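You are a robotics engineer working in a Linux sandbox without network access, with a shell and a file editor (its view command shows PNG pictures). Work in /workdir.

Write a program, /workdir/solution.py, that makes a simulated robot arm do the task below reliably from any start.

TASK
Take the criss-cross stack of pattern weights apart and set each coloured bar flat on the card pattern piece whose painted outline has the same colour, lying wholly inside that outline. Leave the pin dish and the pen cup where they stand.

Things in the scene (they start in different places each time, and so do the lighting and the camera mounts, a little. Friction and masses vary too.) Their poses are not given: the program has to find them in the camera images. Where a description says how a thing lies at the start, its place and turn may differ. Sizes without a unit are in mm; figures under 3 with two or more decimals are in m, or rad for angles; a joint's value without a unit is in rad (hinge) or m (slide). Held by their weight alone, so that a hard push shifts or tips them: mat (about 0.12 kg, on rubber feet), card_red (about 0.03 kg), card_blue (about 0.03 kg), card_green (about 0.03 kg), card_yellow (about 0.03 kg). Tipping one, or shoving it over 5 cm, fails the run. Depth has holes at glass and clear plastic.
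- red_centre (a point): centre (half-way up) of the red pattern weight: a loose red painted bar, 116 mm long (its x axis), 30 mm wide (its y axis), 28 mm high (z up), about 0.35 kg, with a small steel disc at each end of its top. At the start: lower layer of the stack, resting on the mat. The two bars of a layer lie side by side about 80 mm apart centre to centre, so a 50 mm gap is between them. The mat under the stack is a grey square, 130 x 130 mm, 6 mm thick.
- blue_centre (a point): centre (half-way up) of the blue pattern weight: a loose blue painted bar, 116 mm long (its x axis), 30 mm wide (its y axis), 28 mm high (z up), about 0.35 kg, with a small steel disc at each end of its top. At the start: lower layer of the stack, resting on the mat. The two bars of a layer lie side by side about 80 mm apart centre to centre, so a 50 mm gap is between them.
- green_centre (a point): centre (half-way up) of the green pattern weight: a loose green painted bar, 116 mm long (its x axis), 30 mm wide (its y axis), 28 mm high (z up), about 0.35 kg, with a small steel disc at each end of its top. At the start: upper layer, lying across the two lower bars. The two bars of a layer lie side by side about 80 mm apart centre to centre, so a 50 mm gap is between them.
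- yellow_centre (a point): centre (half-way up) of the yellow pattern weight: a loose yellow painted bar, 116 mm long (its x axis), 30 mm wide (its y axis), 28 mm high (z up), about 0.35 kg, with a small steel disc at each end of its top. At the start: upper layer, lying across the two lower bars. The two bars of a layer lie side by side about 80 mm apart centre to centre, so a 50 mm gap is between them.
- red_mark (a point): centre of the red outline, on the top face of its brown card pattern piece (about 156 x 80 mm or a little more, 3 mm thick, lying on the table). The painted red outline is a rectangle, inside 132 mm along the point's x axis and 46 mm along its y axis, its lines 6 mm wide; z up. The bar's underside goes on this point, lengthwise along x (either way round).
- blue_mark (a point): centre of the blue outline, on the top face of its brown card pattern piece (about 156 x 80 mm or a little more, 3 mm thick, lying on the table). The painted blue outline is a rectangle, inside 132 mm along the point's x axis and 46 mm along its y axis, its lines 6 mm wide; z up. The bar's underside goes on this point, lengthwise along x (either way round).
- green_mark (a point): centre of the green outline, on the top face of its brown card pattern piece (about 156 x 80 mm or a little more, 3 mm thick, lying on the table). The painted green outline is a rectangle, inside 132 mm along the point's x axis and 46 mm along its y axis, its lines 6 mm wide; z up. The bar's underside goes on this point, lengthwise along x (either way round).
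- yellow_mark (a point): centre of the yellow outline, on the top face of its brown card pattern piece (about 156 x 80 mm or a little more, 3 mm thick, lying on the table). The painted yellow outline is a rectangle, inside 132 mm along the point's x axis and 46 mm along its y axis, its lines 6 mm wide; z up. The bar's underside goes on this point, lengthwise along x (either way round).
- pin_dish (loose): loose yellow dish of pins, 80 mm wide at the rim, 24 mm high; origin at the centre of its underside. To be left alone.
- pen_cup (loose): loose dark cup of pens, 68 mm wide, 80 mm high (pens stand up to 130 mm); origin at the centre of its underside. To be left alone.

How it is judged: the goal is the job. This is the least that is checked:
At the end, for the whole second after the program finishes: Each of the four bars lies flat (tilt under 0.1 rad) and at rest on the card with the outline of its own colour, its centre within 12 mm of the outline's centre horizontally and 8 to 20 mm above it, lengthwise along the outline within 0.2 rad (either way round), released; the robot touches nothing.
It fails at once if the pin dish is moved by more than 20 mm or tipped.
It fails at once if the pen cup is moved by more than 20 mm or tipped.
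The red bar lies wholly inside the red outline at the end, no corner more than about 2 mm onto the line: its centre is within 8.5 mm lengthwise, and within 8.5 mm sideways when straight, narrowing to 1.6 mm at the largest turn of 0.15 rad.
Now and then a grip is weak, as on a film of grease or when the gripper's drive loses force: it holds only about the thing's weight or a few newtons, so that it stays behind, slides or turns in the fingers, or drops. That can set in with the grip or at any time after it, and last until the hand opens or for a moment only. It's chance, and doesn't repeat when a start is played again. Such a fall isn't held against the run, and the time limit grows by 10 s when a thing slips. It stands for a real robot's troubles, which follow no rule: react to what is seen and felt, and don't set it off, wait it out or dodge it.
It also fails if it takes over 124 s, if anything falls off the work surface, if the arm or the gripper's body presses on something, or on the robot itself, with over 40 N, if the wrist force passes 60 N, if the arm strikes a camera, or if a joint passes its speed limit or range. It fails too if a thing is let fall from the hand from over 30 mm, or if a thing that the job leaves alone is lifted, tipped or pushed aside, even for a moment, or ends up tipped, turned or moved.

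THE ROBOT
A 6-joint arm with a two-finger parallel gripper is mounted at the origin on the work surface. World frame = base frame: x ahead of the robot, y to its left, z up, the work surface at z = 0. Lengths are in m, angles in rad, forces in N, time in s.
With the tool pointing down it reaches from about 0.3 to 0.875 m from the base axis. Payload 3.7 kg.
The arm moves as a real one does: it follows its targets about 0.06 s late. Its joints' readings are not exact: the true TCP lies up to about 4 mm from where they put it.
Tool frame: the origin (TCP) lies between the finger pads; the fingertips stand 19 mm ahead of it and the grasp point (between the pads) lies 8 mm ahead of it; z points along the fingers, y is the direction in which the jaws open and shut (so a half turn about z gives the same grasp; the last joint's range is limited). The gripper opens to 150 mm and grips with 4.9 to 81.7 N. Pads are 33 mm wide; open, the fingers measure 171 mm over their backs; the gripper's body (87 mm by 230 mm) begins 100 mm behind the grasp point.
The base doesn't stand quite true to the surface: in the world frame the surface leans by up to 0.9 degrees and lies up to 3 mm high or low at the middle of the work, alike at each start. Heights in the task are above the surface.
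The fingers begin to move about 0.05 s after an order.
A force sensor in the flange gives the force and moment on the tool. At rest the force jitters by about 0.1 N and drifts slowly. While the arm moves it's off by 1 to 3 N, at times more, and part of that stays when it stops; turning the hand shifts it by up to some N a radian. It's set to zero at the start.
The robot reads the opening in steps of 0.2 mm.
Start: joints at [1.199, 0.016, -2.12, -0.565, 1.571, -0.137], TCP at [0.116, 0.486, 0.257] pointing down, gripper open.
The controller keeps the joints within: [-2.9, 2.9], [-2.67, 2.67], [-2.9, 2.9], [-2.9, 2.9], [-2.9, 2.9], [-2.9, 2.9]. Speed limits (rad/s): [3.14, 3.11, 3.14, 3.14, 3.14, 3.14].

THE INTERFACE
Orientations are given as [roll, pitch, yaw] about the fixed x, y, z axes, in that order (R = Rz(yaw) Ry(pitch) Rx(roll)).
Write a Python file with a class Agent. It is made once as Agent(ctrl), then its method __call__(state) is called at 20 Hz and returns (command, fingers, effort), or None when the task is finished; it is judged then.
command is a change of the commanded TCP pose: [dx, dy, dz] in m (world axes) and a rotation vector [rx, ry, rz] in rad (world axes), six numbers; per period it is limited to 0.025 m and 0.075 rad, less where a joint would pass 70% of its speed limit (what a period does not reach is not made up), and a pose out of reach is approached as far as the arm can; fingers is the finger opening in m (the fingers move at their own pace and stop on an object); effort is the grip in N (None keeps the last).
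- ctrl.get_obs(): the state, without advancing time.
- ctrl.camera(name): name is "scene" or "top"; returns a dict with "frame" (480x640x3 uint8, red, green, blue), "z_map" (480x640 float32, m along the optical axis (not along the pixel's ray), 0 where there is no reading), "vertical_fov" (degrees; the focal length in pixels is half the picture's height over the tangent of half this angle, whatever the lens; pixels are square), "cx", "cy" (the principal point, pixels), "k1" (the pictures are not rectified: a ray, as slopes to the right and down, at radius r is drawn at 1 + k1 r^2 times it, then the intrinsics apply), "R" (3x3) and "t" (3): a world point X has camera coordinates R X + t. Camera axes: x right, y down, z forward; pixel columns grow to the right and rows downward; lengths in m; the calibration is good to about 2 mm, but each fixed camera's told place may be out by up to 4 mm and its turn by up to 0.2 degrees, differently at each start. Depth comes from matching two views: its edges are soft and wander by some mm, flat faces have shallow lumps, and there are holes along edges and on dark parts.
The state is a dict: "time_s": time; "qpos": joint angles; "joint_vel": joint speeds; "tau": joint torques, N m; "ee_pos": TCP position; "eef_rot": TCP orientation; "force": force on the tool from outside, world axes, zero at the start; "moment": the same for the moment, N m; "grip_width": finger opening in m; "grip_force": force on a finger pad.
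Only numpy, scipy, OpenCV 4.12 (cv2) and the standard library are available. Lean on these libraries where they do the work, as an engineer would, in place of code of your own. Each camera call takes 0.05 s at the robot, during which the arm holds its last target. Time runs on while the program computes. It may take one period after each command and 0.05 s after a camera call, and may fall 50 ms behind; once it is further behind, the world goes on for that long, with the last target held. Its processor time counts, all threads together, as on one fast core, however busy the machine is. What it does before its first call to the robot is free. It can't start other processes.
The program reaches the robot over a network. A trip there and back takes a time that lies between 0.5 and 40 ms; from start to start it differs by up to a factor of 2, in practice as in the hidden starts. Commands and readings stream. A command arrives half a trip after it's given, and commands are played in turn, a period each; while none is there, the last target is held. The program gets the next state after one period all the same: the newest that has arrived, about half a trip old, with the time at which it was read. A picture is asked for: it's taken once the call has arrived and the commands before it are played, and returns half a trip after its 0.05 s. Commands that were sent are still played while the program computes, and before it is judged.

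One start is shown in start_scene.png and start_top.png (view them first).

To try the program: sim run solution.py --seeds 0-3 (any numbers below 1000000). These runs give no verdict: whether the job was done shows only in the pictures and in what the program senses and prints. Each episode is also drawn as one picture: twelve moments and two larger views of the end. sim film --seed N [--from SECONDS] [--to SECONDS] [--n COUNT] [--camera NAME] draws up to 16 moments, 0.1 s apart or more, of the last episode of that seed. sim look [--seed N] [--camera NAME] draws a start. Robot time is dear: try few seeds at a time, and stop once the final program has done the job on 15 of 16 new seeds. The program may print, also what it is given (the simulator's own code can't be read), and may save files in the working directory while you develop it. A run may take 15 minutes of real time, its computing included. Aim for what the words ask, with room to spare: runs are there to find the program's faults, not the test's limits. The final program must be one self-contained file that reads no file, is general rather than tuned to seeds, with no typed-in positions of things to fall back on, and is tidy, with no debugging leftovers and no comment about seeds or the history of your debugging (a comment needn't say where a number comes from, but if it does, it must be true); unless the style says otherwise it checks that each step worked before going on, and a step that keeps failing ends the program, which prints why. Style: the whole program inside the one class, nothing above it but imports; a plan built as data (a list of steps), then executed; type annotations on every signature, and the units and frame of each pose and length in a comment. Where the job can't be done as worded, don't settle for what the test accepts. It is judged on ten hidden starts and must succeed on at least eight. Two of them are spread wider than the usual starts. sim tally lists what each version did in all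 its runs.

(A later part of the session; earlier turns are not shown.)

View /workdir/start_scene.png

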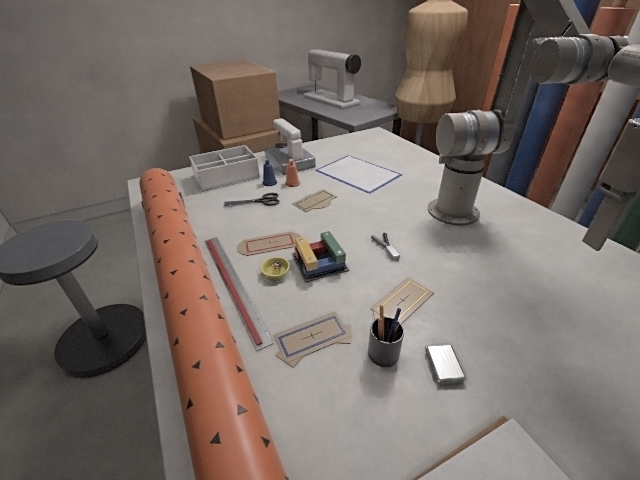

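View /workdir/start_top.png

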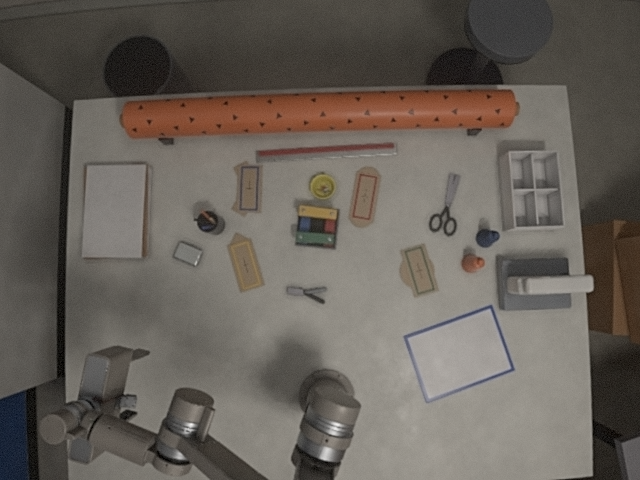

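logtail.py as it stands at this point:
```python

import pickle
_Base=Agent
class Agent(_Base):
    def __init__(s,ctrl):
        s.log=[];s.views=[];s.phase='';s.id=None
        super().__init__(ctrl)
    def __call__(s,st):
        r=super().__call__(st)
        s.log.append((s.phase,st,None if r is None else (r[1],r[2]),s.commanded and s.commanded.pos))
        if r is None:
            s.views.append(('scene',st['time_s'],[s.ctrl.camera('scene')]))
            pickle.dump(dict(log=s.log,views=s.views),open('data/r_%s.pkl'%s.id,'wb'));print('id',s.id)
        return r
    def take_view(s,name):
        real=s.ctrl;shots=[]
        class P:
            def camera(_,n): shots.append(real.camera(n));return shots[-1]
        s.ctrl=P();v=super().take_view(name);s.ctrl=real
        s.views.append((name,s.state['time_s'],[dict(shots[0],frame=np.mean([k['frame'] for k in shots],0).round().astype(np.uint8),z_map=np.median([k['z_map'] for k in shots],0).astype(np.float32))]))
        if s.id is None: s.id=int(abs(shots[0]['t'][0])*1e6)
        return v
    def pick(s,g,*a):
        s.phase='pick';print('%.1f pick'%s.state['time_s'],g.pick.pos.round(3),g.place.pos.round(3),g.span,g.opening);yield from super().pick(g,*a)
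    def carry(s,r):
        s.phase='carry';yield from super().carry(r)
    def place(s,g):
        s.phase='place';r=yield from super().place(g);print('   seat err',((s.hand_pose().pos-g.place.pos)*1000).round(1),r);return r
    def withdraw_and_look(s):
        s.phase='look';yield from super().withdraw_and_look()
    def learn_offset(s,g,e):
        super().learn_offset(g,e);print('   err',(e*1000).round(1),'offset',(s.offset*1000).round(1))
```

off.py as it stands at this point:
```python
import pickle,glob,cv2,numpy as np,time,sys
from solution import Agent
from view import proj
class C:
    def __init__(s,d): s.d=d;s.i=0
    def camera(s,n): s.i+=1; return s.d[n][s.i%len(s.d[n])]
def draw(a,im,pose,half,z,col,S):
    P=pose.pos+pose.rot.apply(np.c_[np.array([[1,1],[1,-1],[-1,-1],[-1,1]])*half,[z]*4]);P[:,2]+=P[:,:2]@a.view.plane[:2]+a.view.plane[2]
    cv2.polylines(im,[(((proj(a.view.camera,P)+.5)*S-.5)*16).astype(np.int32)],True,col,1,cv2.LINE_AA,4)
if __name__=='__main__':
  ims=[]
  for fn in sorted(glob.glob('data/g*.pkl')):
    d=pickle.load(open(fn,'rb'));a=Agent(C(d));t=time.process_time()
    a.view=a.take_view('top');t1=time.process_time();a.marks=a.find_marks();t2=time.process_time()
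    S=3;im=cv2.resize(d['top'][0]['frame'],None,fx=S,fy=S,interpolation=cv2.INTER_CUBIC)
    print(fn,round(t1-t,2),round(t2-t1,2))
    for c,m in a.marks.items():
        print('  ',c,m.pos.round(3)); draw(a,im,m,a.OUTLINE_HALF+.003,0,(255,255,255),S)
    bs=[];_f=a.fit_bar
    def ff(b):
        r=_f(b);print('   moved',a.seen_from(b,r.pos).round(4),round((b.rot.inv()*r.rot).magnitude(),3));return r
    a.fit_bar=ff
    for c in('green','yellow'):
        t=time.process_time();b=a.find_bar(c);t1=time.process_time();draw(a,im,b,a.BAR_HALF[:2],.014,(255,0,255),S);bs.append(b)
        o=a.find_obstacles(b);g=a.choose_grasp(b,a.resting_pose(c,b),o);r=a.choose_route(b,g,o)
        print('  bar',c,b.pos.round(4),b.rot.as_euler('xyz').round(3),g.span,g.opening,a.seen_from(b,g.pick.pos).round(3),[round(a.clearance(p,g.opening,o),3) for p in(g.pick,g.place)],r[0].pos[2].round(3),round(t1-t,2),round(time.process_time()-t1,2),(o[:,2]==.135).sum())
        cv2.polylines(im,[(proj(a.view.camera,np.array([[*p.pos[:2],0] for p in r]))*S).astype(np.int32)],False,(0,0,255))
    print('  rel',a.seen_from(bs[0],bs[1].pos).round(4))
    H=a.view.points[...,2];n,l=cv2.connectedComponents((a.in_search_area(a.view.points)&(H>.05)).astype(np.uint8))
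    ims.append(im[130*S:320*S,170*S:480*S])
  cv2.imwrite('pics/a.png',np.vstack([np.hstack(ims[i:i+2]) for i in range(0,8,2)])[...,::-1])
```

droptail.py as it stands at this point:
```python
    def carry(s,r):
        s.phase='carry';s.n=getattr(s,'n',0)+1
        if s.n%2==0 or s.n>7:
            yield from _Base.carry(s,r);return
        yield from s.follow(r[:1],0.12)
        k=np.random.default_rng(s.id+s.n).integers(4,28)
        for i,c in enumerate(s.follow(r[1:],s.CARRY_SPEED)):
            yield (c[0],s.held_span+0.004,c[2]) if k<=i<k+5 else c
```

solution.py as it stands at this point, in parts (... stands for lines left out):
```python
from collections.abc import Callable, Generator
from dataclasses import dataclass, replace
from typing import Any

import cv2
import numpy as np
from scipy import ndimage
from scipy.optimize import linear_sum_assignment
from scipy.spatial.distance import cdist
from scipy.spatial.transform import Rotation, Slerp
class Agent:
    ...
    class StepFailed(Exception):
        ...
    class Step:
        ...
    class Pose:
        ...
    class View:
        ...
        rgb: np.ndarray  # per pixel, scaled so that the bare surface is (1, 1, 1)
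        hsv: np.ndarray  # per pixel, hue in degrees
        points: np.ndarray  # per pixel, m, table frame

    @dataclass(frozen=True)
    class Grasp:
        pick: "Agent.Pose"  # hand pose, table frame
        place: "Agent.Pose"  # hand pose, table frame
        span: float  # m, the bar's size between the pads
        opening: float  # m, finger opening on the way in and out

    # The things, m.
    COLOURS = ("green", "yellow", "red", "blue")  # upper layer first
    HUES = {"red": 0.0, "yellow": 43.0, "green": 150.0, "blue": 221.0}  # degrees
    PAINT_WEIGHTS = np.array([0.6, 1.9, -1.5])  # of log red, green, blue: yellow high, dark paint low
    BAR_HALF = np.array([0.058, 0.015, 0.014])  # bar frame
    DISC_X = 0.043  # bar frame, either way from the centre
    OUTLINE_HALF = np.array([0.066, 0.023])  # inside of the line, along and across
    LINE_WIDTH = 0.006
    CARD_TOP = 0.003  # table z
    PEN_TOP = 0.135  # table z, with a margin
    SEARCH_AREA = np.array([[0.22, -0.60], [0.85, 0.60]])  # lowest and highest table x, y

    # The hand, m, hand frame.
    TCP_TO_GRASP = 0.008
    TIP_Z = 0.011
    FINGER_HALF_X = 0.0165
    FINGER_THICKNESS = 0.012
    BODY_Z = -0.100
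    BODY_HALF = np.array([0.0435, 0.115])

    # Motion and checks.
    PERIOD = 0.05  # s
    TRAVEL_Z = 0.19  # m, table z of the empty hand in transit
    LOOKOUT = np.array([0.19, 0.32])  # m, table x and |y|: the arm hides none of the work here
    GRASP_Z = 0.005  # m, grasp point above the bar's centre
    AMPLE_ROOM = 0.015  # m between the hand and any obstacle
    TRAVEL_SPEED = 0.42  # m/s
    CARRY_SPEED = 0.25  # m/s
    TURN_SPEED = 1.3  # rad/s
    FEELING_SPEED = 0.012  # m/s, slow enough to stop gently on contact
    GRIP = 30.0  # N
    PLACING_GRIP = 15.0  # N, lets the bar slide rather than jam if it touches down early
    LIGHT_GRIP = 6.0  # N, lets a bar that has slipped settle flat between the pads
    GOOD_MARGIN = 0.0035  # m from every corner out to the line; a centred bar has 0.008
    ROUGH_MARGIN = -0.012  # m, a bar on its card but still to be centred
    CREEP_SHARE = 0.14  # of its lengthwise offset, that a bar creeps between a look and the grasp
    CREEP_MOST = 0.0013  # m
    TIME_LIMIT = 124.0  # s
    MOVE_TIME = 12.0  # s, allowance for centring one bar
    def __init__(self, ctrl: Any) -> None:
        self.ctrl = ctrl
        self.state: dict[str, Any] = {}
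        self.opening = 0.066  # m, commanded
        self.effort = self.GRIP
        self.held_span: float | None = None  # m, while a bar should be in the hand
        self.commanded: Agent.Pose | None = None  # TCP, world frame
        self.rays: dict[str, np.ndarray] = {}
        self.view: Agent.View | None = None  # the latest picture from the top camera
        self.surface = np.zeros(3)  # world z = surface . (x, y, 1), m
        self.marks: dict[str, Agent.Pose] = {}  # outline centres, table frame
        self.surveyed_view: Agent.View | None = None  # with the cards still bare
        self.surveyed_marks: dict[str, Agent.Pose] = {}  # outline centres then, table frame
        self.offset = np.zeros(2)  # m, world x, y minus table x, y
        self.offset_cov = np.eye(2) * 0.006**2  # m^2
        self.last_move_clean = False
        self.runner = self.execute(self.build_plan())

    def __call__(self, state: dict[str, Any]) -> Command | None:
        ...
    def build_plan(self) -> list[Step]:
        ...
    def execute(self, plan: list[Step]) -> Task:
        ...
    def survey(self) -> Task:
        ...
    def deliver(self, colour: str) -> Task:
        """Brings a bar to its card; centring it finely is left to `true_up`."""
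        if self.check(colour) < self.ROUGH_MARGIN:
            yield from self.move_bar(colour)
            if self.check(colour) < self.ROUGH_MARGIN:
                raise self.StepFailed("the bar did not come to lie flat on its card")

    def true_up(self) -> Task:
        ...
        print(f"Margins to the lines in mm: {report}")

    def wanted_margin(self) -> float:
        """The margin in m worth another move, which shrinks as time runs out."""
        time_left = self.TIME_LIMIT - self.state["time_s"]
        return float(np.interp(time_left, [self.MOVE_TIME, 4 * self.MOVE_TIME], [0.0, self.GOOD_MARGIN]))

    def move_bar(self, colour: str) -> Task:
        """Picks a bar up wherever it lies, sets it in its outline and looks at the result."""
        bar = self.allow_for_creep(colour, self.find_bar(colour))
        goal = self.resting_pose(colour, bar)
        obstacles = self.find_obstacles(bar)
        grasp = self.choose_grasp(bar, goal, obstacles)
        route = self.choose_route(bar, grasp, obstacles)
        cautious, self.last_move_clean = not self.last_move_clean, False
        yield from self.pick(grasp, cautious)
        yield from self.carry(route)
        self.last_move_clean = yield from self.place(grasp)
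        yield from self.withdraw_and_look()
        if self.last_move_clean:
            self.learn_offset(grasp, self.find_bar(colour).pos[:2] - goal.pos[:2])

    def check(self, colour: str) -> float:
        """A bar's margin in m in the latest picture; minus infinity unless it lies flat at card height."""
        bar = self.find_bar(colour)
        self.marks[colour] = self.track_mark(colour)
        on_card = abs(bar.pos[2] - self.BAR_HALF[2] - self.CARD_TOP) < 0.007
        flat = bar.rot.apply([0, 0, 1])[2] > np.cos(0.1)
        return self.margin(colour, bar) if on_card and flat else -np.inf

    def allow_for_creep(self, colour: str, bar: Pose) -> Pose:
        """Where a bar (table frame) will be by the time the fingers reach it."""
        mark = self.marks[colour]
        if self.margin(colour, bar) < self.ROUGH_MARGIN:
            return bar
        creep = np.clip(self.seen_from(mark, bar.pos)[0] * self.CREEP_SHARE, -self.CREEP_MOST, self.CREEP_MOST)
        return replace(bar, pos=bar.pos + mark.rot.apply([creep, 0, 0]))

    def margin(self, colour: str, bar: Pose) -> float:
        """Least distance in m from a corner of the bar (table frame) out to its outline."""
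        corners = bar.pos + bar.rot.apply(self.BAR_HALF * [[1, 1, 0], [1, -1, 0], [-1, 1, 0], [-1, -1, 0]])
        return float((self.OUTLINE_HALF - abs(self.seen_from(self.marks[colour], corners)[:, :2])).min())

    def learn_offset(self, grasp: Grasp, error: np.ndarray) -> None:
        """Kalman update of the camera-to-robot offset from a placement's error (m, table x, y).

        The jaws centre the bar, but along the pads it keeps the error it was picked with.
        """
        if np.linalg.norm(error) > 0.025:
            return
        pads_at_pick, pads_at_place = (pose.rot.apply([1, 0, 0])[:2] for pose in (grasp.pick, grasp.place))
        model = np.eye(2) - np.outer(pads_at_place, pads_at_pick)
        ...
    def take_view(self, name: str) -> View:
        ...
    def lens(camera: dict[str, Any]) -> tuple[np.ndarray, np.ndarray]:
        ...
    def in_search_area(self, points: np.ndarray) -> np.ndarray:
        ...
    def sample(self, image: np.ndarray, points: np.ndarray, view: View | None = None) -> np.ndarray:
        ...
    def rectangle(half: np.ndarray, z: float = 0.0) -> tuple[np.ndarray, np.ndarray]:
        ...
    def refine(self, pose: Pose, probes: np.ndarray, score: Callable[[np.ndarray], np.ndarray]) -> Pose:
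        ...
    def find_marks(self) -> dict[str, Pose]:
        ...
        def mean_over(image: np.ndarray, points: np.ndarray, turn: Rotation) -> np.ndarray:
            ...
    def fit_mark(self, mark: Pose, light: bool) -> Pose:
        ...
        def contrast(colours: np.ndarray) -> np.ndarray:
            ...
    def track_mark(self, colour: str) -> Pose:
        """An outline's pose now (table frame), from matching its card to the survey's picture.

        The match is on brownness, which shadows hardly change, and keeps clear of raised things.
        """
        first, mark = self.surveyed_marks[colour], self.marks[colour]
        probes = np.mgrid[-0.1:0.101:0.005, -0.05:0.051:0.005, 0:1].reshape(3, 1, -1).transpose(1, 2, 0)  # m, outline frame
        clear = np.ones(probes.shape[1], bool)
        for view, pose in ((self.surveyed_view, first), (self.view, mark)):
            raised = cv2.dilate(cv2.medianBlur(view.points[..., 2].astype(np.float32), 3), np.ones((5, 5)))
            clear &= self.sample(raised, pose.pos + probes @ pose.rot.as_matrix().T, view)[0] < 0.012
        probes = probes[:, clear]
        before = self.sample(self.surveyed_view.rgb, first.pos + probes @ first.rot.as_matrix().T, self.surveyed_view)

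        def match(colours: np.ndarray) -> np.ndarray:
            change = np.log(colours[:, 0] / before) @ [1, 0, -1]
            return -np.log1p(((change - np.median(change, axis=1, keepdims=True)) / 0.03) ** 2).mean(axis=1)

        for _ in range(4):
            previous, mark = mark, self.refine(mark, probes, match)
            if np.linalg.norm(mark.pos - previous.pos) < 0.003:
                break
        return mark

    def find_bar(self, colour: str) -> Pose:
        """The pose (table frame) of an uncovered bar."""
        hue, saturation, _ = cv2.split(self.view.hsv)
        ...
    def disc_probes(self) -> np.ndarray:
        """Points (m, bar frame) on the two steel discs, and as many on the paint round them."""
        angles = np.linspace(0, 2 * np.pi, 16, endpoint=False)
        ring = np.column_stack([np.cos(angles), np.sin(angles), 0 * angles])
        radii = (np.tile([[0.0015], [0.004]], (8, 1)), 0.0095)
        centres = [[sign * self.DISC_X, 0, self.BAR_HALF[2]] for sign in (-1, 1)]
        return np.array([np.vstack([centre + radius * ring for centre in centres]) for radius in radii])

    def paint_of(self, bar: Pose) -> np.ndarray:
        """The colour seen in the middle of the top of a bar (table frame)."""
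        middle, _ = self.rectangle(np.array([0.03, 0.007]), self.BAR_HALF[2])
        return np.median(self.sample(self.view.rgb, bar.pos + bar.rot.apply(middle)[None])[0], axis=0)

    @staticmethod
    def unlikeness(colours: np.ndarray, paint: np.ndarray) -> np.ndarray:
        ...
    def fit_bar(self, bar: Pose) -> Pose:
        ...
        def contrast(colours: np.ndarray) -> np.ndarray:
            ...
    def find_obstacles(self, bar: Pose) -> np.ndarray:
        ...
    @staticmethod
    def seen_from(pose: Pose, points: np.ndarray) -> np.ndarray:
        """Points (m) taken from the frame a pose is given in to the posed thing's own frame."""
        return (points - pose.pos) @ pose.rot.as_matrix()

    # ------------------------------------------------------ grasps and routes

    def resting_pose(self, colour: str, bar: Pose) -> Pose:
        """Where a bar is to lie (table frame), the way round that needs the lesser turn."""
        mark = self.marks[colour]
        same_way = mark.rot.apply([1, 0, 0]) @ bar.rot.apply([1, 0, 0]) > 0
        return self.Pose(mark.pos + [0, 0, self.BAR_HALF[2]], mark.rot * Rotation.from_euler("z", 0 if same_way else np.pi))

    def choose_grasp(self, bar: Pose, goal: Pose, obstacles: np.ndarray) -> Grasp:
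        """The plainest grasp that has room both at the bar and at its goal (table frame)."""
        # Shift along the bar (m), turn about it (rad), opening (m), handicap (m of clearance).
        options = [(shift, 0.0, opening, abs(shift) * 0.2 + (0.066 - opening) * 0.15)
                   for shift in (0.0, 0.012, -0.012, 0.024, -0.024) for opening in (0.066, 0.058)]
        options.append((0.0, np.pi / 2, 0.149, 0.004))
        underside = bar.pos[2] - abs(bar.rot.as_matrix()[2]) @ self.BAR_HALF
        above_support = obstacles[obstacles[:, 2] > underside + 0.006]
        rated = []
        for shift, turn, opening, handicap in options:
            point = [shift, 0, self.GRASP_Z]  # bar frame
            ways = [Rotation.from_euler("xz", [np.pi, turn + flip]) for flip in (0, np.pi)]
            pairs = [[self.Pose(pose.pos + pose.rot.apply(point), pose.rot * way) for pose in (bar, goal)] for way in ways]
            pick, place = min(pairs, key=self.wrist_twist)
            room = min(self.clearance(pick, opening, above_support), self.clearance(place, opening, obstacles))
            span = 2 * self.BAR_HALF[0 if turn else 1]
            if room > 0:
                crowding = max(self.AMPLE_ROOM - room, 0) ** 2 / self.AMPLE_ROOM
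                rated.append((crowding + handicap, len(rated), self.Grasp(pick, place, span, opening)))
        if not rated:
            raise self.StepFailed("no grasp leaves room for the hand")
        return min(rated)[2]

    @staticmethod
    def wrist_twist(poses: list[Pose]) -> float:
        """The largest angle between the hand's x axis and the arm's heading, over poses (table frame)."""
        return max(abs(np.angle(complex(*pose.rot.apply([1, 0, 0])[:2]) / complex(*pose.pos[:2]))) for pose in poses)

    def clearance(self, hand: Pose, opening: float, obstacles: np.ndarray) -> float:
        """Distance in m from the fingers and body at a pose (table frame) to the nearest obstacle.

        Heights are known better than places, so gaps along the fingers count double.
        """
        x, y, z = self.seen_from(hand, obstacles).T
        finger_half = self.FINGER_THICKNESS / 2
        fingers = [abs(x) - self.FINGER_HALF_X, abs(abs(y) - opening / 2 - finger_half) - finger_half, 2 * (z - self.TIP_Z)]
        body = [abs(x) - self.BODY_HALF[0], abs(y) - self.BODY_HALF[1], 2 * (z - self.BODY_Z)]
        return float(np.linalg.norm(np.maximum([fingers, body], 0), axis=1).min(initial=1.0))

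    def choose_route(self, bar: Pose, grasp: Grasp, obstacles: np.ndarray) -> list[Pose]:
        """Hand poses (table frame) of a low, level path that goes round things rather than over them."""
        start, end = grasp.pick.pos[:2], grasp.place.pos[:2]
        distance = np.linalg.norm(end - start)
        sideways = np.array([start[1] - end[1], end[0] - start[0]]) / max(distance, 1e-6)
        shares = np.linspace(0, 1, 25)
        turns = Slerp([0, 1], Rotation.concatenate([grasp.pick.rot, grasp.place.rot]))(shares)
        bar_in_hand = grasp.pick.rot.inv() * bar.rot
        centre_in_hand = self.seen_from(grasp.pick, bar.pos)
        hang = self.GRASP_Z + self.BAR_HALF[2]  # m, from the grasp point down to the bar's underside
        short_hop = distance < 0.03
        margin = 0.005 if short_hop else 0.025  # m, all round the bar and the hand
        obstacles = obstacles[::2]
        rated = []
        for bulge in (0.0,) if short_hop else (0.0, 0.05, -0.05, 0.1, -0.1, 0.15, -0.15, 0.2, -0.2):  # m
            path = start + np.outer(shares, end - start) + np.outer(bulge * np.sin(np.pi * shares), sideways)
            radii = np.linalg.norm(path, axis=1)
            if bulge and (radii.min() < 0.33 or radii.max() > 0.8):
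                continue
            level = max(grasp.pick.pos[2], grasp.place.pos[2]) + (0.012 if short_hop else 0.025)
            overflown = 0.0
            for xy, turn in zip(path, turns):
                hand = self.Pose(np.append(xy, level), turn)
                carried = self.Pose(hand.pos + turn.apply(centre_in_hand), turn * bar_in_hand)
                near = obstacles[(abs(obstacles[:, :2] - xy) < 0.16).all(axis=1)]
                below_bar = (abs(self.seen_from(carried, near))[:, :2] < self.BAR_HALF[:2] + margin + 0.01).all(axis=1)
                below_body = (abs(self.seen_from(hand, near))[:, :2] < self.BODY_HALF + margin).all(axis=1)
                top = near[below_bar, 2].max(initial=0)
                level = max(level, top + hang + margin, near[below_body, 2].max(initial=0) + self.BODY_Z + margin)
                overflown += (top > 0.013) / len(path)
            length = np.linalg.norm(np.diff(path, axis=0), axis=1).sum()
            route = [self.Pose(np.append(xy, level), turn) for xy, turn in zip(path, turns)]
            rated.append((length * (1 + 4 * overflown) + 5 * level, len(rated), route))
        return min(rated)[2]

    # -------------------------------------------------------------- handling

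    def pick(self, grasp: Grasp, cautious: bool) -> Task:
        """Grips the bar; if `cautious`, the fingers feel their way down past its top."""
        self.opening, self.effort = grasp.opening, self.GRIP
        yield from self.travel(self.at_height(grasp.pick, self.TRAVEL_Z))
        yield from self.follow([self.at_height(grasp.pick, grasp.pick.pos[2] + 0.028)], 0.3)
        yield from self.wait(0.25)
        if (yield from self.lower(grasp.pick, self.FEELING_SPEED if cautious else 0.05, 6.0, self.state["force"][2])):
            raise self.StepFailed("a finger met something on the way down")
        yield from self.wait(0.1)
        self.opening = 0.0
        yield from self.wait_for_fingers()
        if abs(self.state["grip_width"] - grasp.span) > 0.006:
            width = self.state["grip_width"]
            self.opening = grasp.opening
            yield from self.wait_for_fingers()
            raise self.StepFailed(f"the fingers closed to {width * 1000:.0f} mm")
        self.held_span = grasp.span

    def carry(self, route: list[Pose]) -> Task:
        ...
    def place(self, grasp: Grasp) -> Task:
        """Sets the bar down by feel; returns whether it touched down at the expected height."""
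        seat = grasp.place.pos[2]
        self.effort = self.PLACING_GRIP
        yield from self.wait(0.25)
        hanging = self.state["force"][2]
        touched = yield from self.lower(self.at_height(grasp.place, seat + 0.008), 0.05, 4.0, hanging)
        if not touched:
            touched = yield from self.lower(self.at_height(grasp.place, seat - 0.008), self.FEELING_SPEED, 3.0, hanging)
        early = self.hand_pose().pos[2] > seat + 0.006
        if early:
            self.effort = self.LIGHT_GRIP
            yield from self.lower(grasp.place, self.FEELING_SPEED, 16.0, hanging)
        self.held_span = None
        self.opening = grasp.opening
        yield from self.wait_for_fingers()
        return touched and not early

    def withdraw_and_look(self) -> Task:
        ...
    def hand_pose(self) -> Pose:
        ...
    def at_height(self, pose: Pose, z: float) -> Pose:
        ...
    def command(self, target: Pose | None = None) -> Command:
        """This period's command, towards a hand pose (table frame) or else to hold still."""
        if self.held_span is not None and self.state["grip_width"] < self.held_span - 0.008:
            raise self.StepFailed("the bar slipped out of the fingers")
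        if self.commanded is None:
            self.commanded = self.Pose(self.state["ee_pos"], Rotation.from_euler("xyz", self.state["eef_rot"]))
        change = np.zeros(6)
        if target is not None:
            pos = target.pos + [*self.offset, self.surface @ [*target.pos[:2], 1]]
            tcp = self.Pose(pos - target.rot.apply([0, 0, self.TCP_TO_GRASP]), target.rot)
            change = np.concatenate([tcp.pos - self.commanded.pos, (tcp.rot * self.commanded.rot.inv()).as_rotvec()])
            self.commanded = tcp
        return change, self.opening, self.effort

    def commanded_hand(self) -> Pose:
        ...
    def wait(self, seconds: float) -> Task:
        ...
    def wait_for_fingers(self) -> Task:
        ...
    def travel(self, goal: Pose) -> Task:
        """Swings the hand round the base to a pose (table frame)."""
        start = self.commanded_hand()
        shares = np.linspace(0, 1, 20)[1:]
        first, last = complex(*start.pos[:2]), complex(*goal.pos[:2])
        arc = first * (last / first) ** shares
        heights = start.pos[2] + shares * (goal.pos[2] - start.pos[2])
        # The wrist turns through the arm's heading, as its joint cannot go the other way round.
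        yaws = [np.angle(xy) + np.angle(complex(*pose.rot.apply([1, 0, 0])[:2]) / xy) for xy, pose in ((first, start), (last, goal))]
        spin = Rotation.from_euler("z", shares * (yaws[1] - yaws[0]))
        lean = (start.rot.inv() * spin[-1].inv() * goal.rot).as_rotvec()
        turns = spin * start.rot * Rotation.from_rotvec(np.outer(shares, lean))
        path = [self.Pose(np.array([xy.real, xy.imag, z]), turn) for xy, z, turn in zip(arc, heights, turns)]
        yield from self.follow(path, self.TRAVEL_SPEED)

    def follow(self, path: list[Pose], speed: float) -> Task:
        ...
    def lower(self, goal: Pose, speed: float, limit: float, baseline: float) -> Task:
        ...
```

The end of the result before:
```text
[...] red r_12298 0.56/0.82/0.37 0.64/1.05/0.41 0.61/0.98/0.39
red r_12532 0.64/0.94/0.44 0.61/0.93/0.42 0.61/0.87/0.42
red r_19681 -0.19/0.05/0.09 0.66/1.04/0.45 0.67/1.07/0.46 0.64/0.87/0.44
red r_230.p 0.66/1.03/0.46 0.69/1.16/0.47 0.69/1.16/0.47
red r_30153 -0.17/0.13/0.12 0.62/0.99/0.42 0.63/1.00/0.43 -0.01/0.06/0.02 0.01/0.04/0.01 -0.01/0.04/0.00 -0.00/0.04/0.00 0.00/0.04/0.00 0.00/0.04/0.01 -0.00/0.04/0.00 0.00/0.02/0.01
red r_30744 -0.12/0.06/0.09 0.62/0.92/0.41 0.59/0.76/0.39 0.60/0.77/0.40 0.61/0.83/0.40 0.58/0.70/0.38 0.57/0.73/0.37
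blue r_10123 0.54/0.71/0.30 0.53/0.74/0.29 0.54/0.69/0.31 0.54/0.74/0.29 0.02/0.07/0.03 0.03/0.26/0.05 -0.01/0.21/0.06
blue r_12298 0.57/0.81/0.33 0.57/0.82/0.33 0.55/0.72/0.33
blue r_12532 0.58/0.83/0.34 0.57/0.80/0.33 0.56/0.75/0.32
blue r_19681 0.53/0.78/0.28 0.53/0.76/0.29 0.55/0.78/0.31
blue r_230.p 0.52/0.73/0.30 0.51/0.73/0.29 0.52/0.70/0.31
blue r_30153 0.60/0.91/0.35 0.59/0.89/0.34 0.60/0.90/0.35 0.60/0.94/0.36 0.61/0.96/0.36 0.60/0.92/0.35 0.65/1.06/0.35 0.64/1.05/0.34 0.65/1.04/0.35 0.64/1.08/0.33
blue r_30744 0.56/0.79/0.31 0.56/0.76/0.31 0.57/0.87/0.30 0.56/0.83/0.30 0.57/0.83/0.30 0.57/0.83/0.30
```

```bash
cd /workdir; python3 - <<'E'
s=open('solution.py').read()
def rep(a,b):
    global s
    assert a in s,a
    s=s.replace(a,b)
def cut(a,b,new):
    global s
    i=s.index(a);j=s.index(b,i);s=s[:i]+new+s[j:]
rep('''        place: "Agent.Pose"  # hand pose, table frame
''','''        place: "Agent.Pose"  # hand pose, table frame
        start: "Agent.Pose"  # bar pose, table frame
        goal: "Agent.Pose"  # bar pose, table frame
''')
cut("    def move_bar","    def allow_for_creep",'''    def move_bar(self, colour: str) -> Task:
        """Picks a bar up wherever it lies, sets it in its outline and looks at the result.

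        A bar that has rolled over is given a quarter turn about its length on the way.
        """
        bar = self.allow_for_creep(colour, self.find_bar(colour))
        upright = self.shows_discs(bar)
        obstacles = self.find_obstacles(bar)
        near_goal, far_goal = self.resting_poses(colour, bar)
        if upright:
            grasp = self.choose_grasp(bar, [near_goal], obstacles)
        else:
            side = np.copysign(1, bar.rot.apply([0, 1, 0]) @ self.roll_heading)  # of bar y, where the discs should be
            on_side = replace(bar, rot=bar.rot * Rotation.from_euler("x", -side * np.pi / 2))
            # With no room to lean, the bar is first laid the other way round on its card.
            grasp = self.choose_grasp(on_side, [near_goal, far_goal], obstacles)
            grasp = grasp or self.choose_grasp(bar, [far_goal], obstacles)
        if grasp is None:
            raise self.StepFailed(f"no grasp of the {colour} bar leaves room for the hand")
        route = self.choose_route(grasp, obstacles)

        cautious, self.last_move_clean = not (self.last_move_clean and upright), False
        yield from self.pick(grasp, cautious)
        yield from self.carry(route)
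        self.last_move_clean = yield from self.place(grasp)
        if not upright:
            self.roll_heading = grasp.goal.rot.apply([0, side, 0])  # any further turn goes on the same way
        yield from self.withdraw_and_look()
        if upright and self.last_move_clean:
            self.learn_offset(grasp, self.find_bar(colour).pos[:2] - grasp.goal.pos[:2])

    def check(self, colour: str) -> float:
        """A bar's margin in m in the latest picture; minus infinity unless it is upright at card height."""
        bar = self.find_bar(colour)
        self.marks[colour] = self.track_mark(colour)
        on_card = abs(bar.pos[2] - self.BAR_HALF[2] - self.CARD_TOP) < 0.007
        flat = bar.rot.apply([0, 0, 1])[2] > np.cos(0.1)
        return self.margin(colour, bar) if on_card and flat and self.shows_discs(bar) else -np.inf

''')
rep("did not come to lie flat on its card","does not lie flat on its card with its discs up")
rep("        self.last_move_clean = False\n","        self.last_move_clean = False\n        self.roll_heading = np.array([0.0, 1.0, 0.0])  # table frame: a dropped bar rolls the way it was going\n")
rep("    def paint_of",'''    def shows_discs(self, bar: Pose) -> bool:
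        """Whether the top of a bar (table frame) is plainly greyer where its discs should be."""
        discs = self.disc_probes()[0]
        probes = np.array([discs, discs - np.sign(discs) * [0.016, 0, 0]])
        colours = self.sample(self.view.rgb, bar.pos + probes @ bar.rot.as_matrix().T)
        on_discs, on_paint = np.ptp(colours, axis=2).mean(axis=1)
        return bool(on_discs < 0.82 * on_paint)

    def paint_of''')
rep('''        for _ in range(4):
            previous, mark = mark, self.refine(mark, probes, match)
            if np.linalg.norm(mark.pos - previous.pos) < 0.003:
''','''        for _ in range(15):
            previous, mark = mark, self.refine(mark, probes, match)
            if np.linalg.norm(mark.pos - previous.pos) < 0.002 and mark.rot.approx_equal(previous.rot, atol=0.03):
''')
cut("    def resting_pose","    def clearance",'''    def resting_poses(self, colour: str, bar: Pose) -> list[Pose]:
        """The two ways round a bar can lie in its outline (table frame), the lesser turn first."""
        mark = self.marks[colour]
        same_way = mark.rot.apply([1, 0, 0]) @ bar.rot.apply([1, 0, 0]) > 0
        centre = mark.pos + [0, 0, self.BAR_HALF[2]]
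        turns = (0, np.pi) if same_way else (np.pi, 0)
        return [self.Pose(centre, mark.rot * Rotation.from_euler("z", turn)) for turn in turns]

    def choose_grasp(self, bar: Pose, goals: list[Pose], obstacles: np.ndarray) -> Grasp | None:
        """The plainest grasp that has room both at the bar and at one of its goals (table frame).

        A bar on its side is held by its ends, the hand leaning halfway between its present top and
        its true one.
        """
        up = bar.rot.as_matrix()[2]  # bar frame
        lean = Rotation.from_euler("x", np.arctan2(-up[1], up[2]) / 2)
        # Grasp point (m, leaning bar frame), turn about the fingers (rad), opening (m), handicap (m).
        if lean.magnitude() > 0.1:
            options = [([0, 0, self.LEANING_GRASP_Z], np.pi / 2, self.FULL_OPENING, 0.0)]
            obstacles = np.vstack([obstacles, obstacles * [1, 1, 0.6]])  # a leaning hand can meet their sides
        else:
            options = [([0, 0, self.GRASP_Z], np.pi / 2, self.FULL_OPENING, 0.004)]
            options += [([shift, 0, self.GRASP_Z], 0.0, opening, abs(shift) * 0.2 + (self.OPENING - opening) * 0.15)
                        for shift in (0.0, 0.012, -0.012, 0.024, -0.024) for opening in (self.OPENING, 0.058)]
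        above_support = obstacles[obstacles[:, 2] > bar.pos[2] - abs(up) @ self.BAR_HALF + 0.006]
        rated = []
        for (rank, goal), (point, turn, opening, handicap) in product(enumerate(goals), options):
            ways = [lean * Rotation.from_euler("xz", [np.pi, turn + flip]) for flip in (0, np.pi)]
            pairs = [[self.Pose(pose.pos + (pose.rot * lean).apply(point), pose.rot * way) for pose in (bar, goal)]
                     for way in ways]
            pick, place = pairs[np.argmin([max(abs(self.twist(hand)) for hand in pair) for pair in pairs])]
            room = min(self.clearance(pick, opening, above_support), self.clearance(place, opening, obstacles))
            wrists = [np.linalg.norm((hand.pos + hand.rot.apply([0, 0, self.WRIST_Z]))[:2]) for hand in (pick, place)]
            if room > 0 and self.REACH[0] < min(wrists) and max(wrists) < self.REACH[1]:
                crowding = max(self.AMPLE_ROOM - room, 0) ** 2 / self.AMPLE_ROOM
                grasp = self.Grasp(pick, place, bar, goal, 2 * self.BAR_HALF[0 if turn else 1], opening)
                rated.append((crowding + handicap + 0.002 * rank, len(rated), grasp))
        return min(rated)[2] if rated else None

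    @staticmethod
    def twist(hand: Pose) -> float:
        """The angle in rad from the arm's heading to the x axis of a hand pose (table frame)."""
        return float(np.angle(complex(*hand.rot.apply([1, 0, 0])[:2]) / complex(*hand.pos[:2])))

    def turns_between(self, start: Pose, goal: Pose, shares: np.ndarray) -> Rotation:
        """Hand rotations at shares of the way between two poses (table frame), within the wrist's range."""
        first, last = (np.arctan2(pose.pos[1], pose.pos[0]) + self.twist(pose) for pose in (start, goal))
        lean = (start.rot.inv() * Rotation.from_euler("z", first - last) * goal.rot).as_rotvec()
        return Rotation.from_euler("z", shares * (last - first)) * start.rot * Rotation.from_rotvec(np.outer(shares, lean))

''')
cut("    def choose_route","    # -------------------------------------------------------------- handling",'''    def choose_route(self, grasp: Grasp, obstacles: np.ndarray) -> list[Pose]:
        """Hand poses (table frame) of a low, level path that goes round things rather than over them."""
        start, end = grasp.pick.pos[:2], grasp.place.pos[:2]
        distance = np.linalg.norm(end - start)
        sideways = np.array([start[1] - end[1], end[0] - start[0]]) / max(distance, 1e-6)
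        shares = np.linspace(0, 1, 25)
        turns = self.turns_between(grasp.pick, grasp.place, shares)
        bar_turns = turns * grasp.pick.rot.inv() * grasp.start.rot
        bar_shifts = turns.apply(self.seen_from(grasp.pick, grasp.start.pos))  # m, from the grasp point
        hangs = abs(bar_turns.as_matrix()[:, 2]) @ self.BAR_HALF - bar_shifts[:, 2]  # m, down to the bar's lowest point
        short_hop = distance < 0.03 and (grasp.place.rot * grasp.pick.rot.inv()).magnitude() < 0.3
        margin = 0.008 if short_hop else 0.022  # m, all round the bar and the hand
        obstacles = obstacles[::2]
        rated = []
        for bulge in (0.0,) if distance < 0.03 else (0.0, 0.05, -0.05, 0.1, -0.1, 0.15, -0.15, 0.2, -0.2):  # m
            path = start + np.outer(shares, end - start) + np.outer(bulge * np.sin(np.pi * shares), sideways)
            radii = np.linalg.norm(path, axis=1)
            if bulge and (radii.min() < 0.33 or radii.max() > 0.8):
                continue
            level = max(grasp.pick.pos[2], grasp.place.pos[2], hangs.max() + self.CARD_TOP) + margin
            overflown = 0.0  # share of the path
            for xy, turn, along, shift, hang in zip(path, turns, bar_turns.apply([1, 0, 0]), bar_shifts, hangs):
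                near = obstacles[(abs(obstacles[:, :2] - xy) < 0.25).all(axis=1)]
                from_bar = (near[:, :2] - xy - shift[:2]) @ [[along[0], -along[1]], [along[1], along[0]]]
                top = near[(abs(from_bar) < self.BAR_HALF[:2] + margin + 0.01).all(axis=1), 2].max(initial=0)
                overflown += (top > 0.013) / len(path)
                level = max(level, top + hang + margin)
                while self.clearance(self.Pose(np.append(xy, level), turn), grasp.span, near) < margin:
                    level += 0.005
            length = np.linalg.norm(np.diff(path, axis=0), axis=1).sum()
            route = [self.Pose(np.append(xy, level), turn) for xy, turn in zip(path, turns)]
            rated.append((length * (1 + 4 * overflown) + 5 * level, len(rated), route))
        return min(rated)[2]

''')
cut("        # The wrist turns through","        path = [self.Pose(np.array([xy.real","        turns = self.turns_between(start, goal, shares)\n")
rep("from typing","from itertools import product\nfrom typing")
rep("    BODY_HALF = np.array([0.0435, 0.115])\n","    BODY_HALF = np.array([0.0435, 0.115])\n    WRIST_Z = -0.25\n    OPENING = 0.066  # for a grasp across a bar\n    FULL_OPENING = 0.149  # for a grasp by its ends\n")
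rep("self.opening = 0.066 ","self.opening = self.OPENING ")
rep("    AMPLE_ROOM","    LEANING_GRASP_Z = 0.015  # m, the same towards a bar's edge; keeps the fingers' corners off the table\n    REACH = (0.26, 0.85)  # m, from the base axis to the wrist\n    AMPLE_ROOM")
rep("CARRY_SPEED = 0.25","CARRY_SPEED = 0.15")
rep('''        if (yield from self.lower(grasp.pick, self.FEELING_SPEED if cautious else 0.05, 6.0, self.state["force"][2])):
''','''        touched = yield from self.lower(grasp.pick, self.FEELING_SPEED if cautious else 0.05, 5.0, self.state["force"][2])
        if touched and self.hand_pose().pos[2] > grasp.pick.pos[2] + 0.005:
''')
rep("seat + 0.008","seat + 0.010")
rep("            self.commanded = tcp\n","            self.commanded = tcp\n            if self.held_span is not None and np.linalg.norm(change[:2]) > 0.002:\n                self.roll_heading = change[:3] * [1, 1, 0]\n")
open('solution.py','w').write(s)
s=open('logtail.py').read()
s=s.replace("g.span,g.opening)","g.span,g.opening,'lean',g.pick.rot.apply([0,0,-1]).round(1),g.place.rot.apply([0,0,-1]).round(1))")
open('logtail.py','w').write(s)
E
sed -i 's/g=a.choose_grasp(b,a.resting_pose(c,b),o);r=a.choose_route(b,g,o)/g=a.choose_grasp(b,a.resting_poses(c,b)[:1],o);r=a.choose_route(g,o)/' off.py; OMP_NUM_THREADS=1 python3 off.py | grep ' bar'
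sed -i 's/if s.n%2==0 or s.n>7:/s.seen=getattr(s,"seen",[]);key=s.cur;first=key not in s.seen;s.seen.append(key)\n        if not first or key not in ("green","red"):/; s/integers(4,28)/integers(8,40)/' droptail.py
cat >> droptail.py <<'E'
    def move_bar(s,c):
        s.cur=c;yield from _Base.move_bar(s,c)
E
cat solution.py logtail.py droptail.py > dbg.py; sim run dbg.py --seeds 2,4,5
```

```text
  bar green [ 0.5307 -0.1514  0.0465] [0.    0.    1.357] 0.03 0.066 [0.    0.    0.005] [0.014, 0.049] 0.078 0.05 0.21 538
  bar yellow [ 0.6094 -0.169   0.0475] [0.    0.    1.361] 0.03 0.066 [0.    0.    0.005] [0.014, 0.11] 0.107 0.05 0.2 538
  bar green [ 0.4586 -0.1525  0.049 ] [0.    0.    1.195] 0.03 0.066 [0.    0.    0.005] [0.02, 0.018] 0.079 0.04 0.18 429
  bar yellow [ 0.5303 -0.1834  0.048 ] [0.   0.   1.15] 0.03 0.066 [0.    0.    0.005] [0.013, 0.09] 0.109 0.05 0.19 429
  bar green [0.4638 0.2675 0.0471] [0.    0.    1.558] 0.03 0.066 [0.    0.    0.005] [0.018, 0.112] 0.079 0.05 0.3 364
  bar yellow [0.3834 0.2759 0.0485] [0.    0.    1.538] 0.03 0.066 [0.    0.    0.005] [0.015, 0.041] 0.078 0.05 0.24 364
  bar green [ 0.5591 -0.0691  0.047 ] [0.   0.   1.81] 0.03 0.066 [0.    0.    0.005] [0.018, 0.047] 0.077 0.04 0.2 418
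  bar yellow [ 0.6389 -0.0568  0.0478] [0.    0.    1.775] 0.116 0.149 [0.    0.    0.005] [0.03, 0.058] 0.077 0.04 0.21 418
  bar green [0.5386 0.1464 0.0477] [0.    0.    1.509] 0.03 0.066 [0.    0.    0.005] [0.009, 0.026] 0.081 0.04 0.22 411
  bar yellow [0.621  0.1387 0.0476] [0.    0.    1.501] 0.03 0.066 [0.    0.    0.005] [0.011, 0.067] 0.106 0.04 0.21 411
  bar green [ 0.4274 -0.3557  0.047 ] [0.    0.    1.094] 0.03 0.058 [0.    0.    0.005] [0.014, 0.047] 0.078 0.04 0.21 412
  bar yellow [ 0.3559 -0.3239  0.0481] [0.    0.    1.089] 0.03 0.066 [0.    0.    0.005] [0.016, 0.028] 0.078 0.05 0.18 412
  bar green [0.6843 0.0796 0.0485] [0.    0.    1.364] 0.03 0.066 [0.    0.    0.005] [0.016, 0.033] 0.079 0.05 0.2 408
  bar yellow [0.6064 0.101  0.0479] [0.    0.    1.321] 0.03 0.066 [0.    0.    0.005] [0.017, 0.115] 0.079 0.05 0.29 408
  bar green [ 0.6435 -0.0654  0.047 ] [0.    0.    1.322] 0.116 0.149 [0.    0.    0.005] [0.03, 0.061] 0.077 0.04 0.21 438
  bar yellow [ 0.5673 -0.0496  0.0466] [0.    0.    1.315] 0.03 0.066 [0.    0.    0.005] [0.017, 0.047] 0.079 0.05 0.18 438
seed 2: ran (111.03 s, 2.39 s of it while the program computed)
  peaks (forces smoothed over 0.04 s; joint_speed as a share of its limit): {'wrist_N': 11.51, 'joint_speed': 0.52}
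  printed:
    0.0 pick [ 0.458 -0.153  0.054] [0.583 0.232 0.022] 0.03 0.066 lean [-0.  0.  1.] [-0.  0.  1.]
    10.0 s, deliver green: the bar slipped out of the fingers
    12.3 pick [0.459 0.039 0.019] [0.583 0.232 0.022] 0.03 0.066 lean [-0.  0.  1.] [-0.  0.  1.]
       seat err [ 0.2  0.2 -1.1] True
       err [-2.2  2.7] offset [ 1.1 -2.8]
    24.8 pick [ 0.53  -0.185  0.053] [0.543 0.094 0.022] 0.03 0.066 lean [-0.  0.  1.] [0. 0. 1.]
       seat err [ 0.1  0.1 -1.4] True
       err [3.1 1.8] offset [-4.2 -3.6]
    37.2 pick [ 0.513 -0.132  0.024] [ 0.595 -0.058  0.022] 0.03 0.066 lean [0. 0. 1.] [0. 0. 1.]
       seat err [ 0.1  0.1 -2. ] True
       err [ 1.2 -1.6] offset [-3.5 -3.2]
    48.2 pick [ 0.468 -0.198  0.025] [0.384 0.315 0.022] 0.03 0.066 lean [0. 0. 1.] [0. 0. 1.]
       seat err [0.3 0.2 0.4] False
    61.1 pick [0.573 0.234 0.023] [0.583 0.232 0.022] 0.03 0.066 lean [-0.  0.  1.] [-0.  0.  1.]
       seat err [0.1 0.1 0.6] True
       err [ 2.4 -0.6] offset [-3.7 -2.8]
    71.6 s, true_up: a bar is too near its line (margins in mm: green 5.3, yellow 0.2, red 1.9, blue 4.1)
    72.0 pick [0.552 0.094 0.022] [0.543 0.094 0.022] 0.03 0.066 lean [0. 0. 1.] [0. 0. 1.]
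       seat err [ 0.1  0.2 -0.3] True
       err [1.  1.2] offset [-4.3 -3.4]
    81.2 s, true_up: a bar is too near its line (margins in mm: green 4.0, yellow 6.3, red 0.9, blue 1.7)
    81.7 pick [ 0.602 -0.061  0.021] [ 0.596 -0.058  0.022] 0.03 0.066 lean [0. 0. 1.] [0. 0. 1.]
       seat err [ 0.2  0.1 -1.4] True
       err [ 2.8 -1.5] offset [-4.1 -3.2]
    91.2 s, true_up: a bar is too near its line (margins in mm: green 1.3, yellow 5.2, red 4.9, blue 0.7)
    91.7 pick [0.403 0.31  0.021] [0.396 0.312 0.022] 0.03 0.066 lean [0. 0. 1.] [0. 0. 1.]
       seat err [0.1 0.2 2.6] True
       err [ 1.5 -0.6] offset [-4.  -3.1]
    100.5 s, true_up: a bar is too near its line (margins in mm: green -0.2, yellow 4.5, red 3.9, blue 6.2)
    100.9 pick [0.592 0.232 0.023] [0.583 0.232 0.022] 0.03 0.066 lean [-0.  0.  1.] [-0.  0.  1.]
       seat err [ 0.2  0.2 -0.1] True
       err [ 1.7 -0.5] offset [-4.4 -2.8]
    Margins to the lines in mm: green 6.3, yellow 3.3, red 2.2, blue 5.1
    Done after 109.7 s.
    id 30153
seed 4: stopped at 14.02 s: the arm or the gripper's body pressed on something with over 40 N (14.02 s, 0.62 s of it while the program computed)
  peaks (forces smoothed over 0.04 s; joint_speed as a share of its limit): {'wrist_N': 5.83, 'joint_speed': 0.7}
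  printed:
    0.0 pick [ 0.428 -0.356  0.052] [0.493 0.095 0.022] 0.03 0.058 lean [-0.  0.  1.] [0. 0. 1.]
    10.0 s, deliver green: the bar slipped out of the fingers
    12.4 pick [ 0.484 -0.179  0.03 ] [0.492 0.084 0.028] 0.116 0.149 lean [-0.5  0.5  0.7] [-0.1 -0.7  0.7]
seed 5: ran (104.39 s, 1.72 s of it while the program computed)
  peaks (forces smoothed over 0.04 s; joint_speed as a share of its limit): {'wrist_N': 15.57, 'joint_speed': 0.64}
  printed:
    0.0 pick [0.539 0.147 0.053] [ 0.658 -0.112  0.022] 0.03 0.066 lean [-0.  0.  1.] [-0.  0.  1.]
    8.7 s, deliver green: the bar slipped out of the fingers
    11.3 pick [0.449 0.029 0.018] [ 0.658 -0.112  0.022] 0.03 0.066 lean [-0.  0.  1.] [-0.  0.  1.]
       seat err [ 0.   0.1 -1.1] True
       err [-4.4  3.4] offset [ 1.2 -4. ]
    25.6 pick [0.621 0.139 0.053] [0.37  0.223 0.022] 0.03 0.066 lean [ 0. -0.  1.] [0. 0. 1.]
       seat err [ 0.2  0.2 -1.8] True
       err [-2.  -0.4] offset [ 2.3 -3.4]
    38.2 pick [0.576 0.105 0.026] [ 0.418 -0.348  0.022] 0.116 0.149 lean [ 0. -0.  1.] [ 0. -0.  1.]
    43.0 s, deliver red: the bar slipped out of the fingers
    46.1 pick [0.576 0.105 0.026] [ 0.418 -0.348  0.022] 0.116 0.149 lean [ 0. -0.  1.] [ 0. -0.  1.]
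       seat err [ 0.1  0.2 -0.8] True
       err [2.  0.7] offset [ 1.3 -2.9]
    61.1 pick [0.583 0.182 0.025] [ 0.416 -0.099  0.022] 0.116 0.149 lean [-0.  0.  1.] [-0.  0.  1.]
       seat err [ 0.1  0.2 -2.2] True
       err [0.8 0.8] offset [ 0.9 -2.9]
    74.0 pick [ 0.648 -0.11   0.02 ] [ 0.658 -0.111  0.022] 0.03 0.066 lean [-0.  0.  1.] [-0.  0.  1.]
       seat err [ 0.1  0.1 -2.6] True
       err [0.6 2.1] offset [ 1.  -4.1]
    83.5 s, true_up: a bar is too near its line (margins in mm: green 5.2, yellow -0.9, red 3.9, blue 6.4)
    84.0 pick [0.36  0.226 0.02 ] [0.37  0.224 0.022] 0.03 0.066 lean [0. 0. 1.] [0. 0. 1.]
       seat err [ 0.2  0.1 -1.8] True
       err [ 1.3 -1.9] offset [ 1.4 -3.4]
    93.1 s, true_up: a bar is too near its line (margins in mm: green 5.1, yellow 5.7, red 1.5, blue 5.1)
    93.5 pick [ 0.426 -0.349  0.022] [ 0.418 -0.349  0.022] 0.03 0.066 lean [0. 0. 1.] [0. 0. 1.]
       seat err [ 0.1  0.  -1.1] True
       err [ 1.9 -0.3] offset [ 1.3 -3.6]
    Margins to the lines in mm: green 4.9, yellow 4.7, red 6.1, blue 4.2
    Done after 102.9 s.
    id 12298
seed 2 drawn, picture: /workdir/pics/film_23_2.png
seed 4 drawn, picture: /workdir/pics/film_23_4.png
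seed 5 drawn, picture: /workdir/pics/film_23_5.png
3 run
```

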